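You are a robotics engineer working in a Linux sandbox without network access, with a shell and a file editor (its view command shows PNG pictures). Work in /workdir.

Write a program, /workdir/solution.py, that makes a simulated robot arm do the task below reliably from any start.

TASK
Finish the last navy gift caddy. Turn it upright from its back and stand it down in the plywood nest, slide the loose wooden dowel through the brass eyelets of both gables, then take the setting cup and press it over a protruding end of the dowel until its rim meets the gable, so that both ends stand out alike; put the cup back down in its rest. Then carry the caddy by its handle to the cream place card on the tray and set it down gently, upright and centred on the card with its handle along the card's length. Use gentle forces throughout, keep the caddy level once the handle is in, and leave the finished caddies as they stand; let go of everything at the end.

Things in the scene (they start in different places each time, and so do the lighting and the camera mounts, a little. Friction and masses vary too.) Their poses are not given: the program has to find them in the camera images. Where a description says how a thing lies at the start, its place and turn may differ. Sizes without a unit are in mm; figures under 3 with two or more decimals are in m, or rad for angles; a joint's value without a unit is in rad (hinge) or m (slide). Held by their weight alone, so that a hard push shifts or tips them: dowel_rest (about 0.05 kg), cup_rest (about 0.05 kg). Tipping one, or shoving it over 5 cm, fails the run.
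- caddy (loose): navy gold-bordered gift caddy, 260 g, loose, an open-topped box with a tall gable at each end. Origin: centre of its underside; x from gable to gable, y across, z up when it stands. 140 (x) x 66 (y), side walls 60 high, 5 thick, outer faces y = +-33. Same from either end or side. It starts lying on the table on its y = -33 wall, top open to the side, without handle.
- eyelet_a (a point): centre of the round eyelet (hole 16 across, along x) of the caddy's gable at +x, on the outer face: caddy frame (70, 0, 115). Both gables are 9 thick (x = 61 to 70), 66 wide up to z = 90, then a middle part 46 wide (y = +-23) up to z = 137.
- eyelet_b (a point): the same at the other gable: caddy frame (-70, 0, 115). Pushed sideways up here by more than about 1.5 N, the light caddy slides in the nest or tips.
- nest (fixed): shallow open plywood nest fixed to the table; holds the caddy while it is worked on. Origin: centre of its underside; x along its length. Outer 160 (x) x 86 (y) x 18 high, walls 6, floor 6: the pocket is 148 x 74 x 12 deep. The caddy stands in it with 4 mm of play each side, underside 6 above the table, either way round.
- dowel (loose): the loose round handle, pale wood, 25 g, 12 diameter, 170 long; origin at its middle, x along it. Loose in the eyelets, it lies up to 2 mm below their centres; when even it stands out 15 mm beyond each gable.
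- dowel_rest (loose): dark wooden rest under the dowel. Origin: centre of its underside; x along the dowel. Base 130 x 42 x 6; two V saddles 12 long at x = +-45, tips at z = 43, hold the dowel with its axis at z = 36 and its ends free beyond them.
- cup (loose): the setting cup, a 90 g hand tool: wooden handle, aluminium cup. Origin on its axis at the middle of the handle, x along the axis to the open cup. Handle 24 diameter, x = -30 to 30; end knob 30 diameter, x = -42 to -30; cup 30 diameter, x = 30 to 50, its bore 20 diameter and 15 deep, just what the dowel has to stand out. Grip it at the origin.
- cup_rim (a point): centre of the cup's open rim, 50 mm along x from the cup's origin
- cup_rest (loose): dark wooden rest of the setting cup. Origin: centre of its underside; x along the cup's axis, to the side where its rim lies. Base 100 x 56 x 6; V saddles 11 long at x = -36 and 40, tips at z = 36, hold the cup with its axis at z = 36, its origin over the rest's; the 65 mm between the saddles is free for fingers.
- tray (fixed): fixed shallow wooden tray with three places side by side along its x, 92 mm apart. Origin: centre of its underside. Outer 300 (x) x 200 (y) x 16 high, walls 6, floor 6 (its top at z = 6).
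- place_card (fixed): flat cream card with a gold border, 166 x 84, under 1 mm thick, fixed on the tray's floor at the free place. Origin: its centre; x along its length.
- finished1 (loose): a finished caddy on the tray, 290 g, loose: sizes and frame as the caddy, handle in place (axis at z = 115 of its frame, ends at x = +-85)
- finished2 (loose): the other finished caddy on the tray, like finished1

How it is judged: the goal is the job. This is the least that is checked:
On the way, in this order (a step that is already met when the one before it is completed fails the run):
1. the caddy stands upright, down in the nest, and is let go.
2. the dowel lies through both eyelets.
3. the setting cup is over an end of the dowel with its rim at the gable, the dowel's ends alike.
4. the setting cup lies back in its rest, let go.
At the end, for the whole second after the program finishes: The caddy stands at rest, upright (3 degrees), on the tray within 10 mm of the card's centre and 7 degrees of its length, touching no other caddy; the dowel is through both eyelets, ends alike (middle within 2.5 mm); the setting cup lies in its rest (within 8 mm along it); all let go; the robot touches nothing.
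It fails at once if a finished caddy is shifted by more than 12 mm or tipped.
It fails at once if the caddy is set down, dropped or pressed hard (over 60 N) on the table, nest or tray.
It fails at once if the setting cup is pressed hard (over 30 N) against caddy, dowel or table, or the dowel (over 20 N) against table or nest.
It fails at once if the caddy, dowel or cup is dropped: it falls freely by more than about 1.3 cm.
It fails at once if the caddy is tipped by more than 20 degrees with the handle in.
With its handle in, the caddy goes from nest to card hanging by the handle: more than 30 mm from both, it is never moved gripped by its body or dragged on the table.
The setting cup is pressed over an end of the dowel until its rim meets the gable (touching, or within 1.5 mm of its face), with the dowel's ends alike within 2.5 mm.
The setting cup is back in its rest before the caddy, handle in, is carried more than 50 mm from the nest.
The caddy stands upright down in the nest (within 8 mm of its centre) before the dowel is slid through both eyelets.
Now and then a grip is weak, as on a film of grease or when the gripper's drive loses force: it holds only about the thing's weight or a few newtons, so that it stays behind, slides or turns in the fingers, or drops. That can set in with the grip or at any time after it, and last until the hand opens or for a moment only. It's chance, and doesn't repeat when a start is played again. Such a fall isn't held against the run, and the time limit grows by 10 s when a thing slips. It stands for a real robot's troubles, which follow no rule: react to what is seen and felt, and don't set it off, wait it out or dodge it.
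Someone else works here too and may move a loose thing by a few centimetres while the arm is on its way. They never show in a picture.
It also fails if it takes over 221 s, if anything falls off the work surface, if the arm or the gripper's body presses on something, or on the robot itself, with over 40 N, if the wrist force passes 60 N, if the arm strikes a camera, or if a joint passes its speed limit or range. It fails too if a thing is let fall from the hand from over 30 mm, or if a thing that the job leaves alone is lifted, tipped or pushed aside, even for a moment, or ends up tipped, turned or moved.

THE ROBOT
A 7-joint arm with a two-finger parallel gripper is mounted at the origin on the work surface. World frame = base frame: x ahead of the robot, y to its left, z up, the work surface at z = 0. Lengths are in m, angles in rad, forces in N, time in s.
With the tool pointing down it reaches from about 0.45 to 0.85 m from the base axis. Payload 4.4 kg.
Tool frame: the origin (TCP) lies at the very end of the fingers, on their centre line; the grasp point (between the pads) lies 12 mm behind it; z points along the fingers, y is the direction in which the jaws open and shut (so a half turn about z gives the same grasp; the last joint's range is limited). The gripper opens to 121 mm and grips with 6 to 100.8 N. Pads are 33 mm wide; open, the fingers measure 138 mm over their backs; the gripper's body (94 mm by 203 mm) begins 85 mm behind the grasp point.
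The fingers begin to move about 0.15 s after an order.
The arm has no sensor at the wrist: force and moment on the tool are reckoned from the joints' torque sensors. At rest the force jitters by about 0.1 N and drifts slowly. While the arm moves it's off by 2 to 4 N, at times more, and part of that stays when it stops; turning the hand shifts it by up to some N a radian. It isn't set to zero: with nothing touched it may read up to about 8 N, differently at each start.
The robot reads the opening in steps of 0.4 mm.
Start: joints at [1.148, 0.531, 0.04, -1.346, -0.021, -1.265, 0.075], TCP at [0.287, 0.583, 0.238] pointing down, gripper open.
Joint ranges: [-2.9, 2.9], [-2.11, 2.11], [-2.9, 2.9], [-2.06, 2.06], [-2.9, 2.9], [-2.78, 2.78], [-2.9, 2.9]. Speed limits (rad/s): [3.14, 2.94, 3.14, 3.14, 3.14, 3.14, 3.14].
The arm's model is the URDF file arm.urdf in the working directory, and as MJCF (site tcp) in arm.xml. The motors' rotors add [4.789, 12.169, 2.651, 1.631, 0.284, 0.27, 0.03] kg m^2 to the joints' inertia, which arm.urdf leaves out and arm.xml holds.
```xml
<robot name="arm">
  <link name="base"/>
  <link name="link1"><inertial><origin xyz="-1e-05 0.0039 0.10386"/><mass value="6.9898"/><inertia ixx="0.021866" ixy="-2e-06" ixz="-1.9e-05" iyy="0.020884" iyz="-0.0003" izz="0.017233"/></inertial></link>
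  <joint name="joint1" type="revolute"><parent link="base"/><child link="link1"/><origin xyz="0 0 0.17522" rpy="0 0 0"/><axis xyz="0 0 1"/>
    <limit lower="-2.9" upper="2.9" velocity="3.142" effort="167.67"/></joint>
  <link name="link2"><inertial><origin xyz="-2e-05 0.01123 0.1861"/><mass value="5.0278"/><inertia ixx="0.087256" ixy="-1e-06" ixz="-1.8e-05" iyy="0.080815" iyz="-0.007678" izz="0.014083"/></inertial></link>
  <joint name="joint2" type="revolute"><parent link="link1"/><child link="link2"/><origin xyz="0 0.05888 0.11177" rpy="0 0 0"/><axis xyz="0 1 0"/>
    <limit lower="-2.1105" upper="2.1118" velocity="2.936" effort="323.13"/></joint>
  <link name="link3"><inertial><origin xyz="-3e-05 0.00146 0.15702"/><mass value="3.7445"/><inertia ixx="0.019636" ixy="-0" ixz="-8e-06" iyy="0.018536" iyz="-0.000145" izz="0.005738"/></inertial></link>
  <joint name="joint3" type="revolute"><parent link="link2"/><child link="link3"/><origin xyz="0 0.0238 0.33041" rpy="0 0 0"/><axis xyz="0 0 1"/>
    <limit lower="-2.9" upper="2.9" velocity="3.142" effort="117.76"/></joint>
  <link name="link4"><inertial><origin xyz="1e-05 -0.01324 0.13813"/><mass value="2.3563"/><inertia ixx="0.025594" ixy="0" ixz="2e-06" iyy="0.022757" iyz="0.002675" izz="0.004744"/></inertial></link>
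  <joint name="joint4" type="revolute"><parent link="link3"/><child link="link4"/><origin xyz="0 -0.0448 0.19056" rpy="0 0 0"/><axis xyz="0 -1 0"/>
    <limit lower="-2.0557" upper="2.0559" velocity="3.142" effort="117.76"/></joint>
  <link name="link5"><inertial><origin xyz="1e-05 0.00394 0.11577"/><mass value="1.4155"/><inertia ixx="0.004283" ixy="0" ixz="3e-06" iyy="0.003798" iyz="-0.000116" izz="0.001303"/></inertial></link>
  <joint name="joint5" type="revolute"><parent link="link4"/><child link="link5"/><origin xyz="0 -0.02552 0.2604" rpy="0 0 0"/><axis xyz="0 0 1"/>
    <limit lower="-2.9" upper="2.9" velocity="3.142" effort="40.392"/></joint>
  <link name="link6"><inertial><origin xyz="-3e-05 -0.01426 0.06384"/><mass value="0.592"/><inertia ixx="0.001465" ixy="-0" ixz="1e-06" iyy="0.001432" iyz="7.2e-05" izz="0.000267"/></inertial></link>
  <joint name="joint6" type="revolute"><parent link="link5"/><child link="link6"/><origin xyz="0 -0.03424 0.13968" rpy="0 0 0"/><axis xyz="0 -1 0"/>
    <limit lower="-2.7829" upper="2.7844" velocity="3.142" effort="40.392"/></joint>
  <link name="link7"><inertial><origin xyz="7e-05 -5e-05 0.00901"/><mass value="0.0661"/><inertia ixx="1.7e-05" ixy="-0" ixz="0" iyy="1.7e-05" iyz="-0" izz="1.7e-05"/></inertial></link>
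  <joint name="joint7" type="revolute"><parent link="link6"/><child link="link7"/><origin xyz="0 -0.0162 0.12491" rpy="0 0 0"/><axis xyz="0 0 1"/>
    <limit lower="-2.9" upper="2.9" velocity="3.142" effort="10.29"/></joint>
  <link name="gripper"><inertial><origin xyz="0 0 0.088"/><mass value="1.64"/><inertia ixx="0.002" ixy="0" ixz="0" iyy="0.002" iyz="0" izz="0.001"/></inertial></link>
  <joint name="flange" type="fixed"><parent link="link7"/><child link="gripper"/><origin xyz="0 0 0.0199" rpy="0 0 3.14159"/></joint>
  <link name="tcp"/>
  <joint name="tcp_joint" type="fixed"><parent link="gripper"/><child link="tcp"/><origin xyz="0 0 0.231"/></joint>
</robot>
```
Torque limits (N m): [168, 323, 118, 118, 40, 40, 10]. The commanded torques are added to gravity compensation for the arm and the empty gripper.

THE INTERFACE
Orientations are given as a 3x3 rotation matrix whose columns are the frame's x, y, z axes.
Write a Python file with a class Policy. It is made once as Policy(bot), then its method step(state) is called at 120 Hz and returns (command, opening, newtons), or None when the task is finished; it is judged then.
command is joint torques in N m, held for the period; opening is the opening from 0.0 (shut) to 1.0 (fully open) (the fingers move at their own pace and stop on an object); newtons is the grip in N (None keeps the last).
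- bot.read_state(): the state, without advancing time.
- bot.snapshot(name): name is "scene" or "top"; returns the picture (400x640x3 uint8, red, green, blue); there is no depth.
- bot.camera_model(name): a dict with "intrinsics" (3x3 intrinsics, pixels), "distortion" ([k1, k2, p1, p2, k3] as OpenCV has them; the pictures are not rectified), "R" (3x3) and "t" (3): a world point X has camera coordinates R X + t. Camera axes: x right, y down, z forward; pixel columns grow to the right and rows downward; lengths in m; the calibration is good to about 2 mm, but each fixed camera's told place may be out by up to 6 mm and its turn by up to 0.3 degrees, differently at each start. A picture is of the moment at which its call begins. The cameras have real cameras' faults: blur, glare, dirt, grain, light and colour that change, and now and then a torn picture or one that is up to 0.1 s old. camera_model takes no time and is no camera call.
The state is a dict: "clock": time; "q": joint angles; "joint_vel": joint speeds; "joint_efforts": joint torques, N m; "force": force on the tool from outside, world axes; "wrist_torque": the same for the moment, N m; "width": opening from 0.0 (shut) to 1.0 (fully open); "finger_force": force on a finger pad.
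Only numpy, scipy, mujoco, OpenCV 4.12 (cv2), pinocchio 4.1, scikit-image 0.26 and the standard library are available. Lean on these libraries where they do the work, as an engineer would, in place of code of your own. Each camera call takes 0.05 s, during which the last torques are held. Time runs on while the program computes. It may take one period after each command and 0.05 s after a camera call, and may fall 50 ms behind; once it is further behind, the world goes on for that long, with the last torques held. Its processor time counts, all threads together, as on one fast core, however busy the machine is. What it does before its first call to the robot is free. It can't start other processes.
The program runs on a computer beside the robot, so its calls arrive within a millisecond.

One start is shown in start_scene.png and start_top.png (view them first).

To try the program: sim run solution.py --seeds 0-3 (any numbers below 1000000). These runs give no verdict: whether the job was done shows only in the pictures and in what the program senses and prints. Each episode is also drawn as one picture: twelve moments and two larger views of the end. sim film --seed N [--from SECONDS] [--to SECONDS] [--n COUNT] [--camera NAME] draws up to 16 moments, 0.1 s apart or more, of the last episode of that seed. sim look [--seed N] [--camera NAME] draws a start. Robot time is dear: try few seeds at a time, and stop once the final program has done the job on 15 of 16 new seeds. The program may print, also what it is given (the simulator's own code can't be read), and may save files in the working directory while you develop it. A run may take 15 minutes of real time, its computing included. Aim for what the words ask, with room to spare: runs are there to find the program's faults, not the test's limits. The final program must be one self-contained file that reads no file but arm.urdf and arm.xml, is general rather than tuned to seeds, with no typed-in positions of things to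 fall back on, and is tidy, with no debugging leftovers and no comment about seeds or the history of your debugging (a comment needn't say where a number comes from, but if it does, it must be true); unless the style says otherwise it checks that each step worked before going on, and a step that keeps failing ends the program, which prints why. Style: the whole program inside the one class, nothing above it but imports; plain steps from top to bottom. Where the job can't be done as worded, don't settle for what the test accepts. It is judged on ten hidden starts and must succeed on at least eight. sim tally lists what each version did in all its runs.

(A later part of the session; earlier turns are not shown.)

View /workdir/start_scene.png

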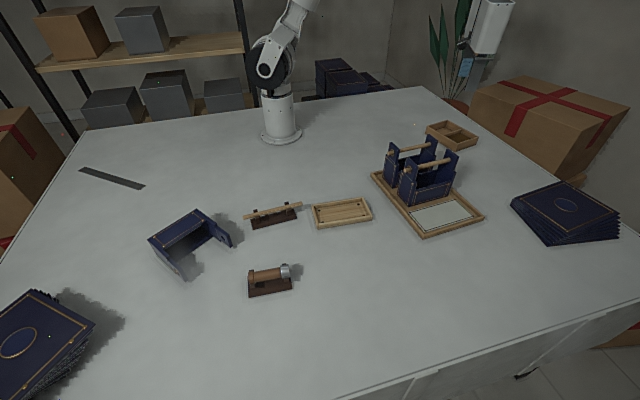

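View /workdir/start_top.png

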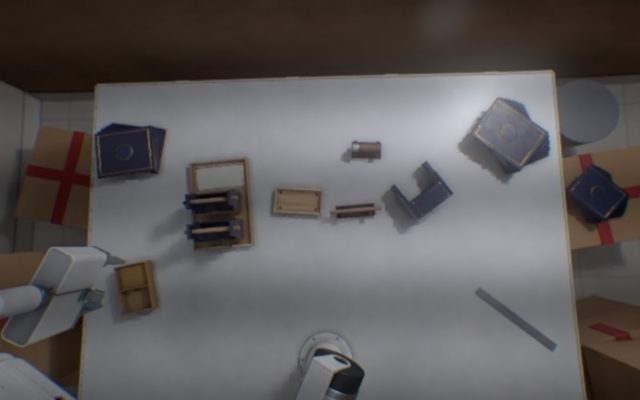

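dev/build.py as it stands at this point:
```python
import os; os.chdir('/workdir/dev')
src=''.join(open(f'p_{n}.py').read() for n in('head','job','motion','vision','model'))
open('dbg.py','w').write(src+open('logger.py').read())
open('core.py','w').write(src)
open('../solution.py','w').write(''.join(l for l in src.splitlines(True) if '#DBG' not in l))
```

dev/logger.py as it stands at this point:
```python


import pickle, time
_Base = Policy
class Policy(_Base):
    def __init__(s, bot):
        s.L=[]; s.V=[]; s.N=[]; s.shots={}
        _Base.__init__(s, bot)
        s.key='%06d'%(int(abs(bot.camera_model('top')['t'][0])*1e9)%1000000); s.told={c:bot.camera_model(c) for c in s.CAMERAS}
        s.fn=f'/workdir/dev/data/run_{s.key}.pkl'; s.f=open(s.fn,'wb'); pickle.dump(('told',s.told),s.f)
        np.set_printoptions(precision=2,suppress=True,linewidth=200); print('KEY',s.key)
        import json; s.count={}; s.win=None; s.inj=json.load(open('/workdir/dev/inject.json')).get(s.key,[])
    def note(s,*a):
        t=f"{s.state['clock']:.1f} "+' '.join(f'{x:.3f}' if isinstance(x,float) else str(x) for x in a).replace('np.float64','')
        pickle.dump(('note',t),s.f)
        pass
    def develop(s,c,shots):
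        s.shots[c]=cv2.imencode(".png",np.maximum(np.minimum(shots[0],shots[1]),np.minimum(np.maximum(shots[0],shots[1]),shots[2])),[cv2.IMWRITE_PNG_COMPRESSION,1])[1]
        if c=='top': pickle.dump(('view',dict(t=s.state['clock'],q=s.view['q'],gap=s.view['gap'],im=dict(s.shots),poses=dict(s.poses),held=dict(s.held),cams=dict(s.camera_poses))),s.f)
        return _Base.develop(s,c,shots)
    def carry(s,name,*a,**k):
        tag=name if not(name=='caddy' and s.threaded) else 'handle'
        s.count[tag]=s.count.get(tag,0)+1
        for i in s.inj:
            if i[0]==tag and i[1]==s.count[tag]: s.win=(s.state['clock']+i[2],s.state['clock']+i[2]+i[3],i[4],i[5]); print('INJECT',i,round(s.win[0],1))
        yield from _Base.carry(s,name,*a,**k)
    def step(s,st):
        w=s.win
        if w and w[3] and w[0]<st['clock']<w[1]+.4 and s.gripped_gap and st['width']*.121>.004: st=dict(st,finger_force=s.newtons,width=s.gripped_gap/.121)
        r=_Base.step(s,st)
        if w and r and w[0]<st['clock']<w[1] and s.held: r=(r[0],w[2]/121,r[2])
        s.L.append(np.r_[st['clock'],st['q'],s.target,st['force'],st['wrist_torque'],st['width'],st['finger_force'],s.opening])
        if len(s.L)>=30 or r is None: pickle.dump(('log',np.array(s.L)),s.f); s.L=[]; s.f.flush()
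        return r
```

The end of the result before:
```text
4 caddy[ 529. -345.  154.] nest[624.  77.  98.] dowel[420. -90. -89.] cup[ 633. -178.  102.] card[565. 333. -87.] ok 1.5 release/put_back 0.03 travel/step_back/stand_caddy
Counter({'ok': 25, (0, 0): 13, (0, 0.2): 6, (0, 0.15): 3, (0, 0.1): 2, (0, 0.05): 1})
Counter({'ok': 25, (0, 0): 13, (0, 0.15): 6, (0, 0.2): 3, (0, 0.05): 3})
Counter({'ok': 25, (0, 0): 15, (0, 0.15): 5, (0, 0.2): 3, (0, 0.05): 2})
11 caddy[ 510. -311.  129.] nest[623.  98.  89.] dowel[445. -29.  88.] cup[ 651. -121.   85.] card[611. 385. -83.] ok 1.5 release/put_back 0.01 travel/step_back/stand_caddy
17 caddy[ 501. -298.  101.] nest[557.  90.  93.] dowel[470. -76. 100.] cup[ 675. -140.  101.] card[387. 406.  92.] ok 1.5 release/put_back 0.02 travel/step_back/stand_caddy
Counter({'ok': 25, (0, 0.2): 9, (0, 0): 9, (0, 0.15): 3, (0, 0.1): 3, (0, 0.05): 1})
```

```bash
cd /workdir && python - <<'E'
t=open('dev/logger.py').read()
t=t.replace("s.inj=json.load(open('/workdir/dev/inject.json')).get(s.key,[])","J=json.load(open('/workdir/dev/inject.json')); s.inj=J.get(s.key,J.get('*',[])); s.stop=False; s.until=J.get('until','zzz')")
t=t.replace("        pass\n","        s.stop|=('DONE '+s.until) in t\n").replace("        if w and r and","        if s.stop: r=None; print('threaded at',round(st['clock'],1))\n        if w and not s.held and st['clock']>w[0]: s.win=None\n        if w and r and")
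open('dev/logger.py','w').write(t)
E
python dev/build.py; echo '{"until":"slide","*":[["dowel",2,0.2,0.15,12.05,0]],"538986":[["dowel",2,0.25,40,11.97,0]],"411740":[["dowel",7,0.7,40,11.97,0]]}' > dev/inject.json; sim run dev/dbg.py --seeds 124,2,110
```

```text
seed 124: ran (80.44 s)
  peaks (forces smoothed over 0.04 s; joint_speed as a share of its limit): {'wrist_N': 5.35, 'joint_speed': 0.65}
  printed:
    KEY 195335
    INJECT ['dowel', 2, 0.2, 0.15, 12.05, 0] 39.7
    40.0 s: trying to slide the dowel through the eyelets, but the dowel slipped in the fingers.
    threaded at 79.1
seed 2: ran (86.03 s, 0.23 s of it while the program computed)
  peaks (forces smoothed over 0.04 s; joint_speed as a share of its limit): {'wrist_N': 4.61, 'joint_speed': 0.65}; upsets: ['caddy was moved 19 mm at 13.3 s']
  printed:
    KEY 538986
    INJECT ['dowel', 2, 0.25, 40, 11.97, 0] 47.7
    48.0 s: trying to slide the dowel through the eyelets, but the dowel slipped in the fingers.
    threaded at 84.7
seed 110: ran (106.72 s)
  peaks (forces smoothed over 0.04 s; joint_speed as a share of its limit): {'wrist_N': 4.79, 'joint_speed': 0.65}
  printed:
    KEY 411740
    40.1 s: trying to slide the dowel through the eyelets, but the dowel slipped in the fingers.
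    INJECT ['dowel', 7, 0.7, 40, 11.97, 0] 66.8
    67.0 s: trying to slide the dowel through the eyelets, but the dowel slipped in the fingers.
    threaded at 105.4
seed 2 drawn, picture: /workdir/pics/film_90_2.png
seed 110 drawn, picture: /workdir/pics/film_90_110.png
seed 124 drawn, picture: /workdir/pics/film_90_124.png
3 run
```

```bash
cd /workdir && sim film --seed 124 --from 39.5 --to 52 --n 12 --camera scene;  sim film --seed 2 --from 47.5 --to 62 --n 12 --camera scene; sim film --seed 110 --from 66.5 --to 82 --n 12 --camera scene; python -c "
import cv2,numpy as np
cv2.imwrite('/tmp/m.png',np.vstack([cv2.imread(f'pics/part_{n}.png') for n in ('10_124','11_2','12_110')]))"; for k in 195335 538986 411740; do T=38 python dev/rl.py $k | grep "lay down\|recovered\|fit dowel_rest" | head -8; echo; done
```

View /tmp/m.png

```text
picture: /workdir/pics/part_10_124.png
picture: /workdir/pics/part_11_2.png
picture: /workdir/pics/part_12_110.png
40.0 lay down 0 0.200 [ 0.49 -0.41]
53.9 fit dowel_rest 3 1.000 3.071 124 [-8.66  0.45  0.    0.    0.   14.25]
54.9 recovered dowel [ 0.03  1.    0.    0.49 -1.    0.03  0.   -0.33  0.    0.    1.    0.01]

45.0 fit dowel_rest 3 0.994 1.768 158 [ 5.1   0.27  0.    0.    0.   -1.64]
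45.0 fit dowel_rest 3 0.994 5.133 157 [-14.87  -0.31   0.     0.     0.    -1.81]
45.1 fit dowel_rest 3 0.481 1.591 129 [ 4.69  0.88  0.    0.    0.   -3.01]
48.0 lay down 0 0.100 [ 0.4  -0.34]
60.5 fit dowel_rest 3 0.996 3.962 124 [  -9.63   10.88    0.      0.      0.   -129.4 ]
61.7 recovered dowel [-0.2   0.98  0.    0.42 -0.98 -0.2   0.   -0.26  0.    0.    1.    0.01]

40.5 lay down -0.040 0.050 [ 0.42 -0.3 ]
52.2 fit dowel_rest 3 1.000 0.113 123 [ 0.04  0.33  0.    0.    0.   -2.33]
53.3 recovered dowel [-0.3   0.95  0.    0.44 -0.95 -0.3   0.   -0.22  0.    0.    1.    0.01]
67.3 lay down 0 0 [ 0.63 -0.28]
81.4 fit dowel_rest 3 0.982 0.123 133 [-0.    0.41  0.    0.    0.   -0.52]
82.6 recovered dowel [ 0.32  0.95  0.    0.5  -0.95  0.32  0.   -0.17  0.    0.    1.    0.01]
```

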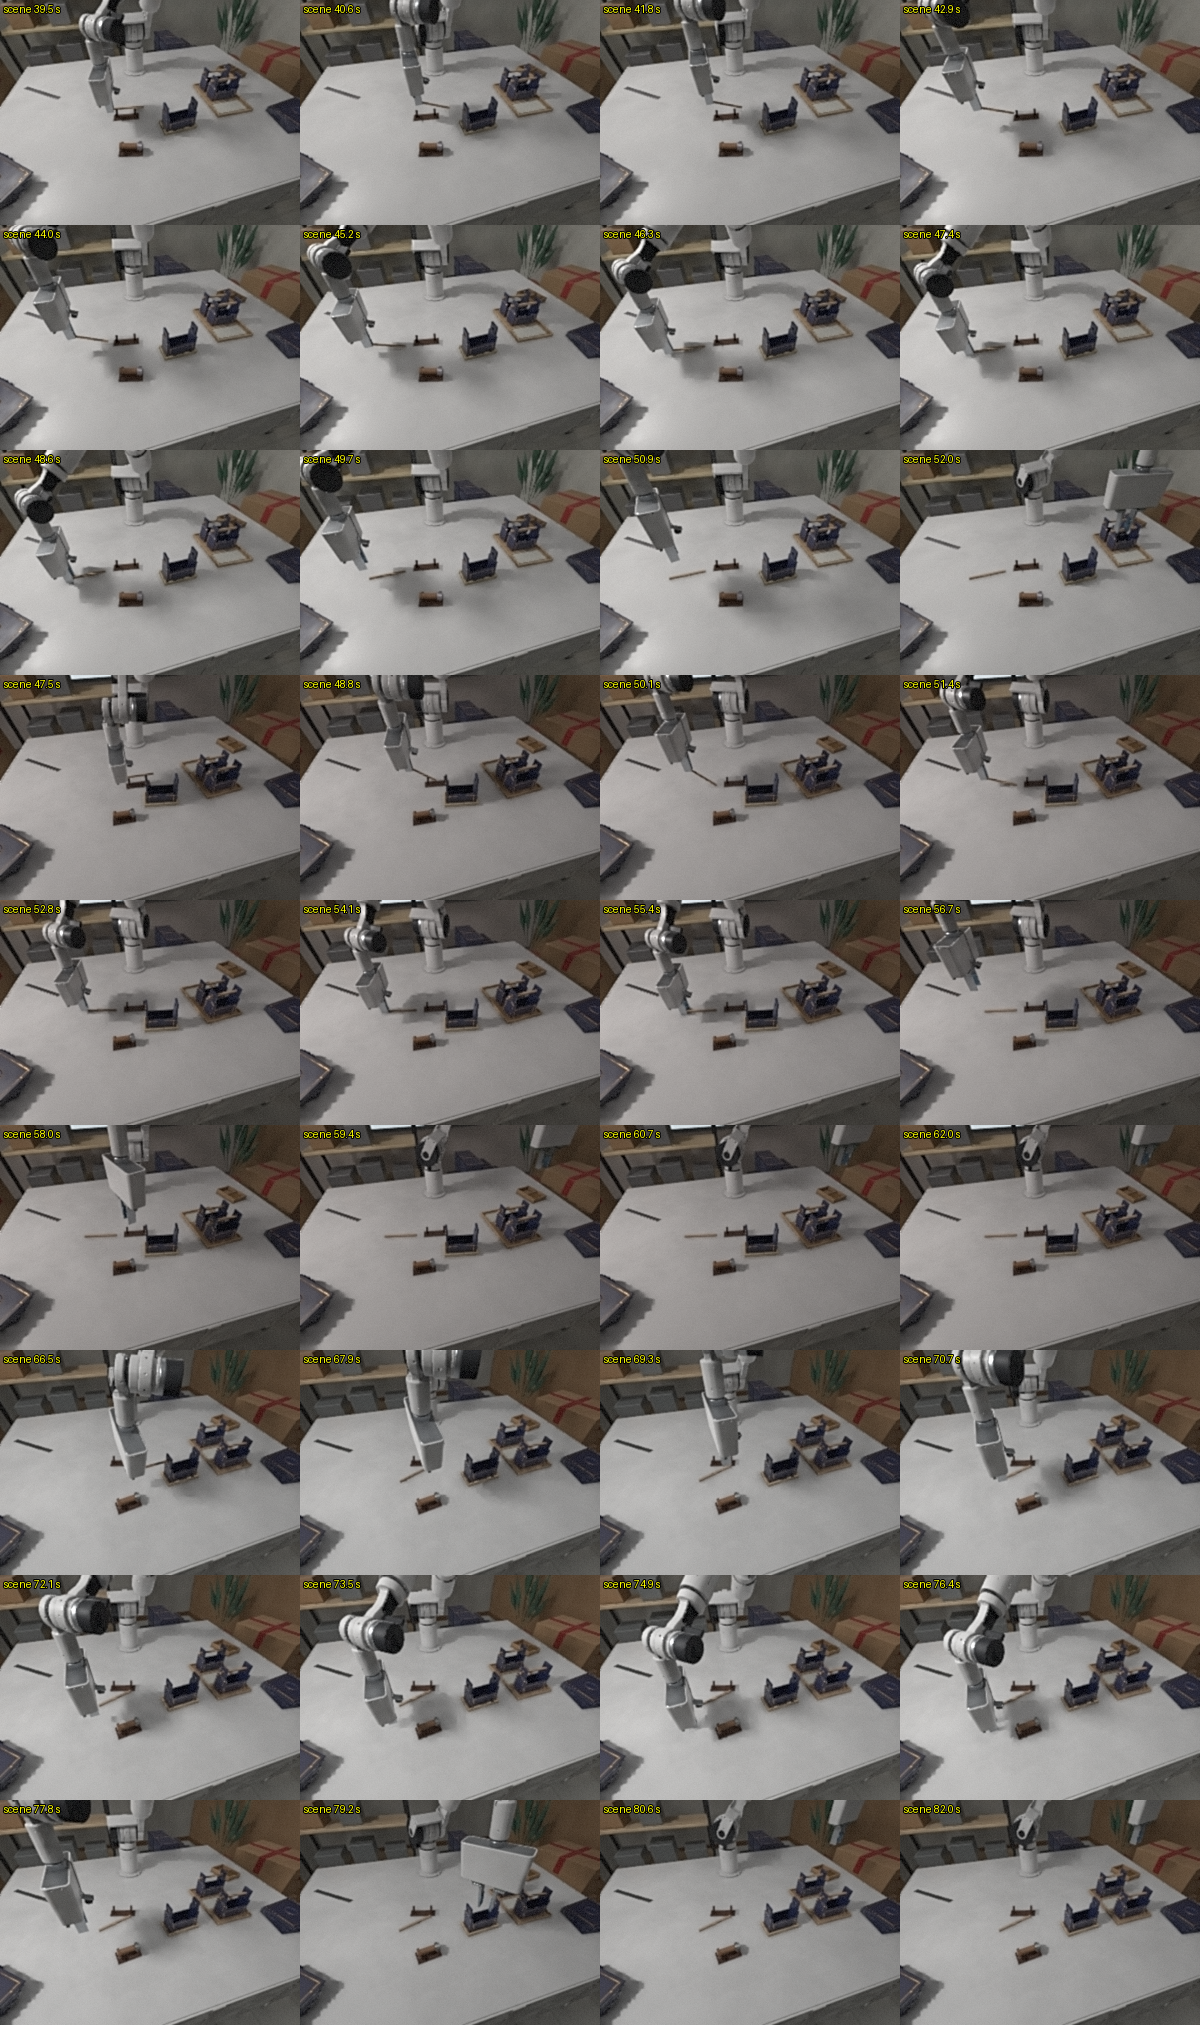

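```bash
cd /workdir && echo '{}' > dev/inject.json; md5sum solution.py; sim run solution.py --seeds 128-131
```

```text
d4649af4874aecaa89baa55349f66dfb  solution.py
seed 128: ran (92.85 s)
  peaks (forces smoothed over 0.04 s; joint_speed as a share of its limit): {'wrist_N': 5.52, 'joint_speed': 0.65}
  printed:
    91.5 s: the finished caddy stands on the card.
seed 129: ran (91.41 s, 0.1 s of it while the program computed)
  peaks (forces smoothed over 0.04 s; joint_speed as a share of its limit): {'wrist_N': 5.38, 'joint_speed': 0.65}
  printed:
    90.1 s: the finished caddy stands on the card.
seed 130: ran (92.05 s)
  peaks (forces smoothed over 0.04 s; joint_speed as a share of its limit): {'wrist_N': 6.82, 'joint_speed': 0.66}; upsets: ['caddy was moved 34 mm at 11.6 s']
  printed:
    90.8 s: the finished caddy stands on the card.
seed 131: ran (90.26 s)
  peaks (forces smoothed over 0.04 s; joint_speed as a share of its limit): {'wrist_N': 4.9, 'joint_speed': 0.66}
  printed:
    89.0 s: the finished caddy stands on the card.
seed 128 drawn, picture: /workdir/pics/film_94_128.png
seed 129 drawn, picture: /workdir/pics/film_94_129.png
seed 130 drawn, picture: /workdir/pics/film_94_130.png
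seed 131 drawn, picture: /workdir/pics/film_94_131.png
4 run
```

```bash
cd /workdir && sim run solution.py --seeds 132-135
```

```text
seed 132: ran (149.01 s)
  peaks (forces smoothed over 0.04 s; joint_speed as a share of its limit): {'wrist_N': 5.27, 'joint_speed': 0.65}
  printed:
    40.2 s: trying to slide the dowel through the eyelets, but the dowel slipped in the fingers.
    63.9 s: trying to slide the dowel through the eyelets, but the dowel slipped in the fingers.
    80.9 s: trying to slide the dowel through the eyelets, but the dowel slipped in the fingers.
    147.7 s: the finished caddy stands on the card.
seed 133: ran (96.97 s)
  peaks (forces smoothed over 0.04 s; joint_speed as a share of its limit): {'wrist_N': 5.24, 'joint_speed': 0.65}; upsets: ['caddy was moved 21 mm at 12.6 s']
  printed:
    95.7 s: the finished caddy stands on the card.
seed 134: ran (92.97 s, 0.05 s of it while the program computed)
  peaks (forces smoothed over 0.04 s; joint_speed as a share of its limit): {'wrist_N': 5.37, 'joint_speed': 0.66}; upsets: ['caddy was moved 31 mm at 12.7 s']
  printed:
    91.7 s: the finished caddy stands on the card.
seed 135: ran (108.76 s, 0.05 s of it while the program computed)
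  peaks (forces smoothed over 0.04 s; joint_speed as a share of its limit): {'wrist_N': 5.34, 'joint_speed': 0.65}
  printed:
    40.9 s: trying to slide the dowel through the eyelets, but the dowel has moved in the fingers.
    107.5 s: the finished caddy stands on the card.
seed 132 drawn, picture: /workdir/pics/film_98_132.png
seed 133 drawn, picture: /workdir/pics/film_98_133.png
seed 134 drawn, picture: /workdir/pics/film_98_134.png
seed 135 drawn, picture: /workdir/pics/film_98_135.png
4 run
```

```bash
cd /workdir && sim film --seed 132 --from 38 --to 110 --n 16 --camera scene; sim run solution.py --seeds 136-139
```

View /workdir/pics/part_13_132.png

```text
picture: /workdir/pics/part_13_132.png
seed 136: ran (128.38 s)
  peaks (forces smoothed over 0.04 s; joint_speed as a share of its limit): {'wrist_N': 5.05, 'joint_speed': 0.66}; upsets: ['caddy was moved 29 mm at 15.6 s']
  printed:
    52.8 s: trying to slide the dowel through the eyelets, but the dowel has moved in the fingers.
    127.1 s: the finished caddy stands on the card.
seed 137: ran (92.73 s, 0.05 s of it while the program computed)
  peaks (forces smoothed over 0.04 s; joint_speed as a share of its limit): {'wrist_N': 6.74, 'joint_speed': 0.65}; upsets: ['caddy was moved 26 mm at 12.4 s']
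  printed:
    91.4 s: the finished caddy stands on the card.
seed 138: ran (89.02 s)
  peaks (forces smoothed over 0.04 s; joint_speed as a share of its limit): {'wrist_N': 6.71, 'joint_speed': 0.65}
  printed:
    87.7 s: the finished caddy stands on the card.
seed 139: ran (142.47 s, 0.1 s of it while the program computed)
  peaks (forces smoothed over 0.04 s; joint_speed as a share of its limit): {'wrist_N': 6.16, 'joint_speed': 0.66}
  printed:
    29.8 s: trying to stand the caddy in the nest, but the caddy catches on something.
    141.2 s: the finished caddy stands on the card.
seed 136 drawn, picture: /workdir/pics/film_102_136.png
seed 137 drawn, picture: /workdir/pics/film_102_137.png
seed 138 drawn, picture: /workdir/pics/film_102_138.png
seed 139 drawn, picture: /workdir/pics/film_102_139.png
4 run
```

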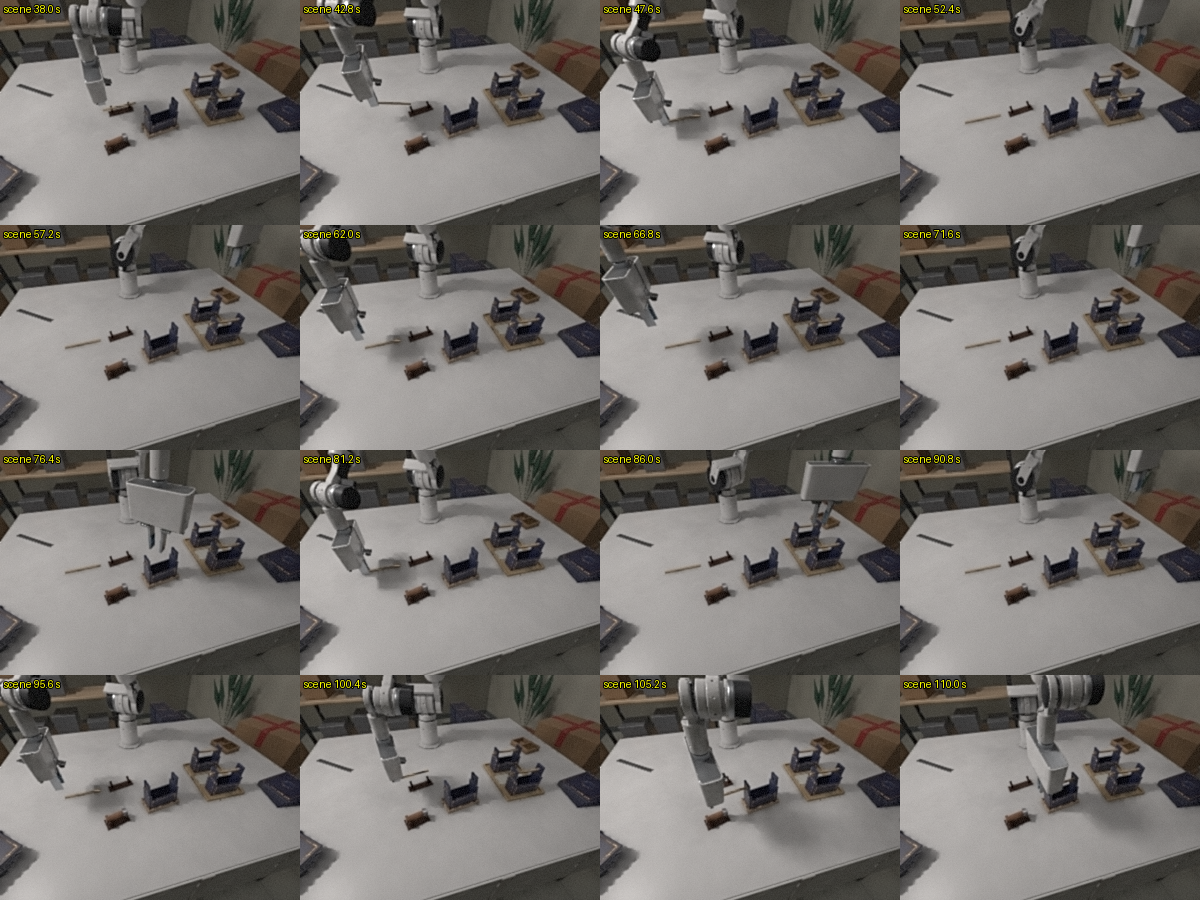

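```bash
cd /workdir && sim film --seed 139 --from 17 --to 34 --n 16 --camera scene;  sim film --seed 139 --from 35 --to 85 --n 12 --camera scene; sim film --seed 136 --from 49 --to 66 --n 8 --camera scene; python -c "
import cv2,numpy as np
cv2.imwrite('/tmp/m.png',np.vstack([cv2.imread(f'pics/part_{n}.png') for n in ('14_139','15_139','16_136')]))"
```

View /tmp/m.png

```text
picture: /workdir/pics/part_14_139.png
picture: /workdir/pics/part_15_139.png
picture: /workdir/pics/part_16_136.png
```

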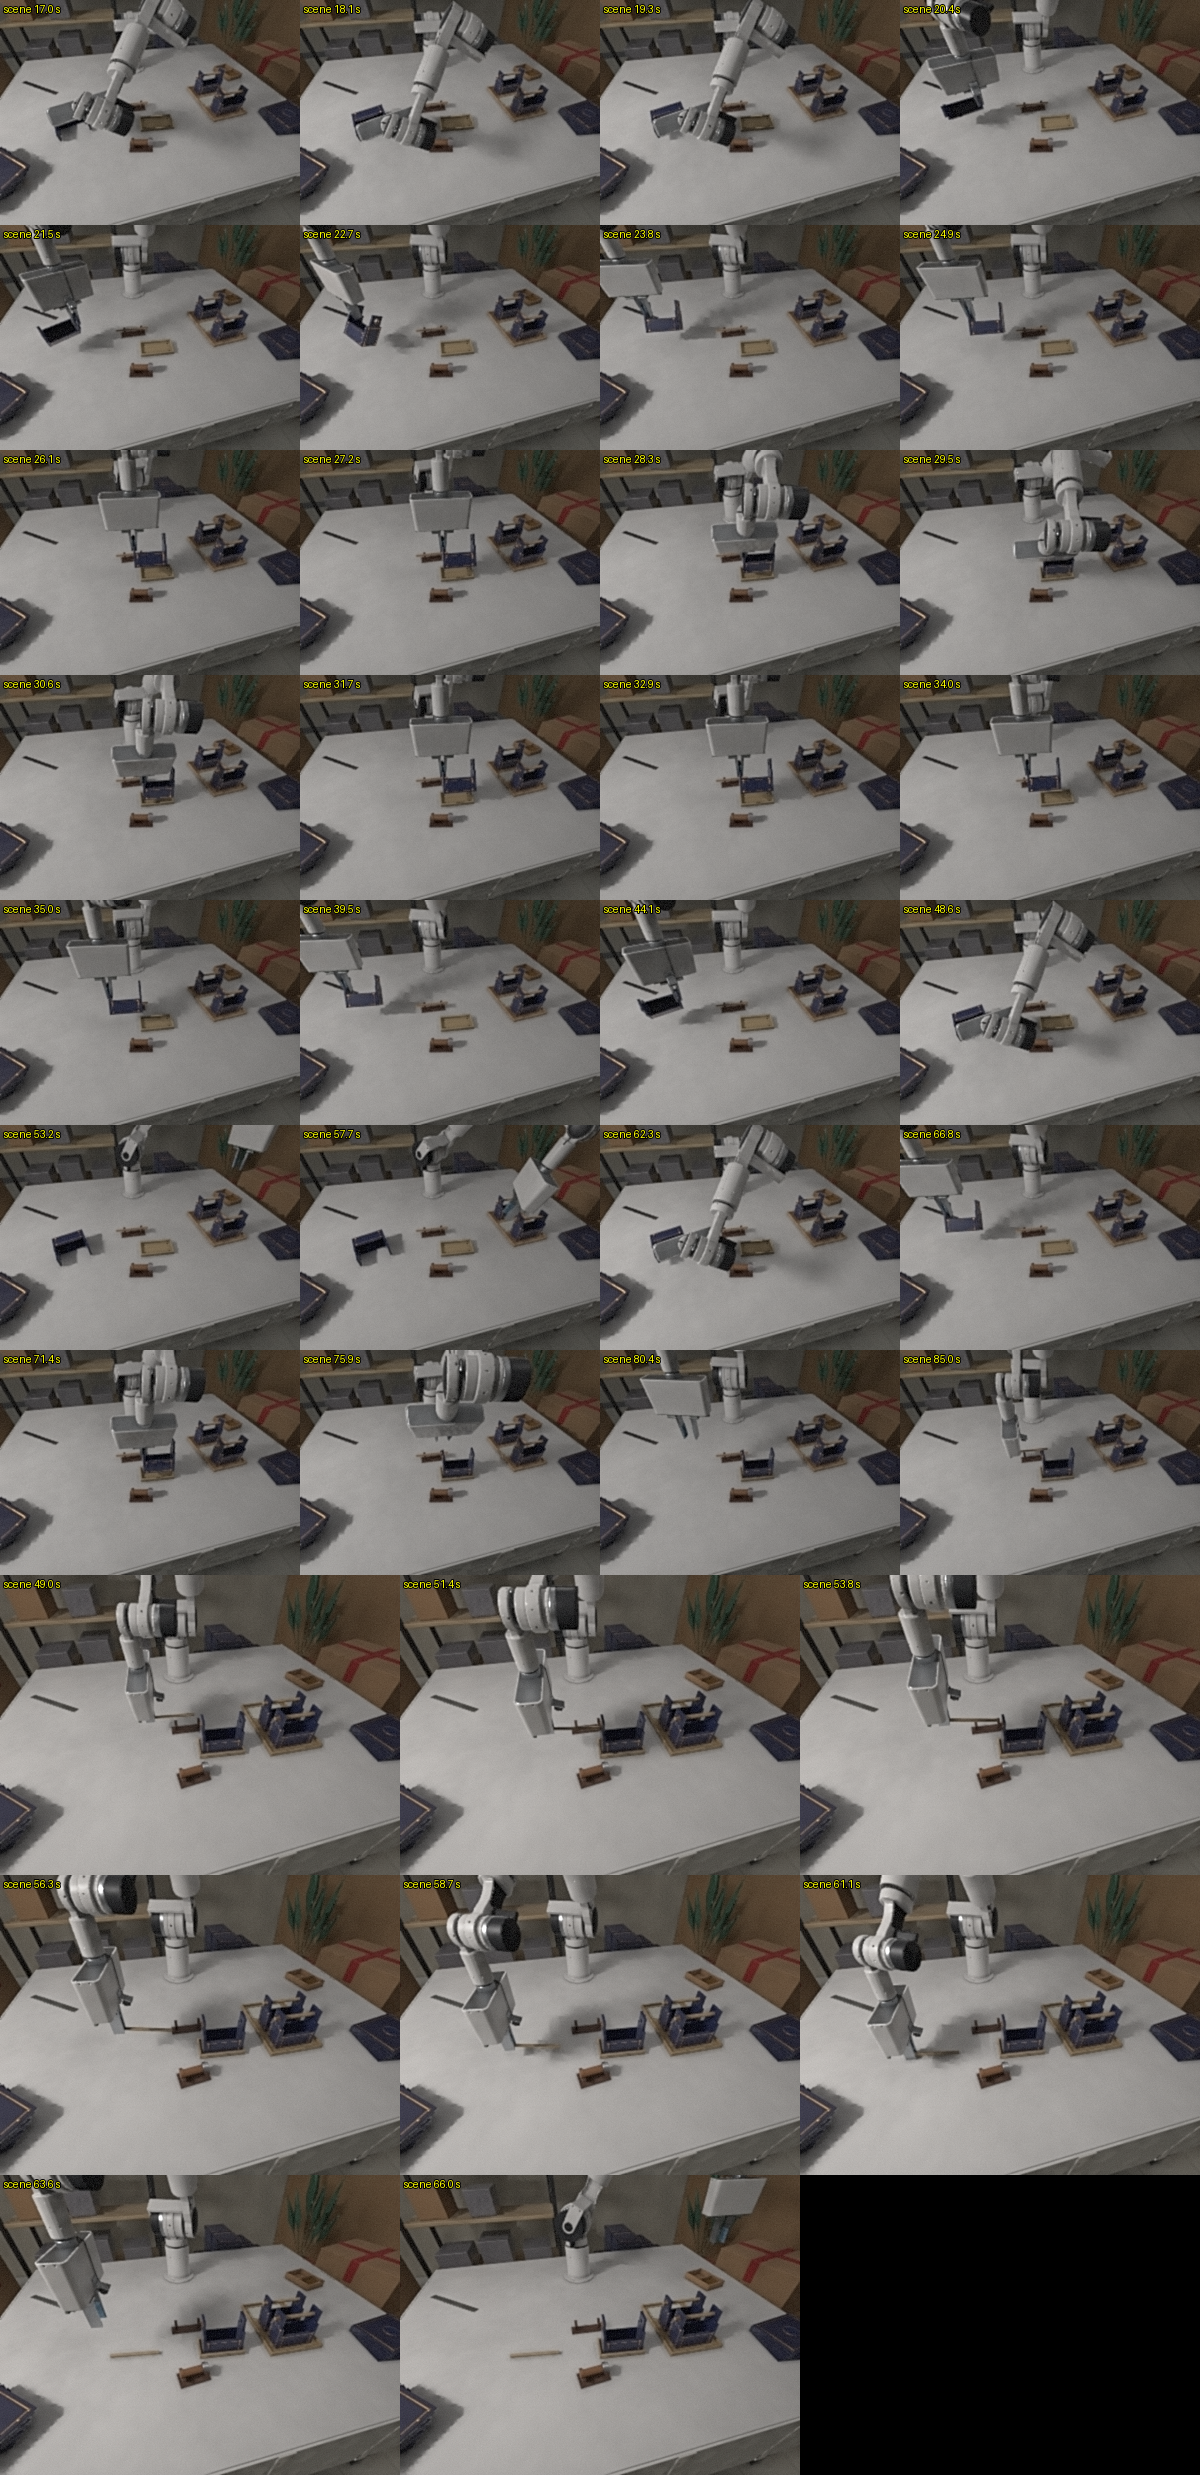

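```bash
cd /workdir && sim run solution.py --seeds 140-143; md5sum solution.py
```

```text
seed 140: ran (121.99 s, 0.05 s of it while the program computed)
  peaks (forces smoothed over 0.04 s; joint_speed as a share of its limit): {'wrist_N': 4.63, 'joint_speed': 0.66}; upsets: ['caddy was moved 17 mm at 12.7 s']
  printed:
    73.2 s: trying to set the dowel with the cup, but the dowel's ends are not alike.
    120.7 s: the finished caddy stands on the card.
seed 141: ran (111.91 s, 0.05 s of it while the program computed)
  peaks (forces smoothed over 0.04 s; joint_speed as a share of its limit): {'wrist_N': 5.13, 'joint_speed': 0.65}; upsets: ['caddy was moved 33 mm at 12.7 s']
  printed:
    45.9 s: trying to slide the dowel through the eyelets, but the dowel slipped in the fingers.
    110.6 s: the finished caddy stands on the card.
seed 142: ran (110.22 s)
  peaks (forces smoothed over 0.04 s; joint_speed as a share of its limit): {'wrist_N': 5.74, 'joint_speed': 0.65}
  printed:
    19.0 s: trying to stand the caddy in the nest, but the caddy slipped in the fingers.
    108.9 s: the finished caddy stands on the card.
seed 143: ran (90.13 s, 0.05 s of it while the program computed)
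  peaks (forces smoothed over 0.04 s; joint_speed as a share of its limit): {'wrist_N': 4.78, 'joint_speed': 0.65}
  printed:
    88.8 s: the finished caddy stands on the card.
seed 140 drawn, picture: /workdir/pics/film_106_140.png
seed 141 drawn, picture: /workdir/pics/film_106_141.png
seed 142 drawn, picture: /workdir/pics/film_106_142.png
seed 143 drawn, picture: /workdir/pics/film_106_143.png
4 run
d4649af4874aecaa89baa55349f66dfb  solution.py
```

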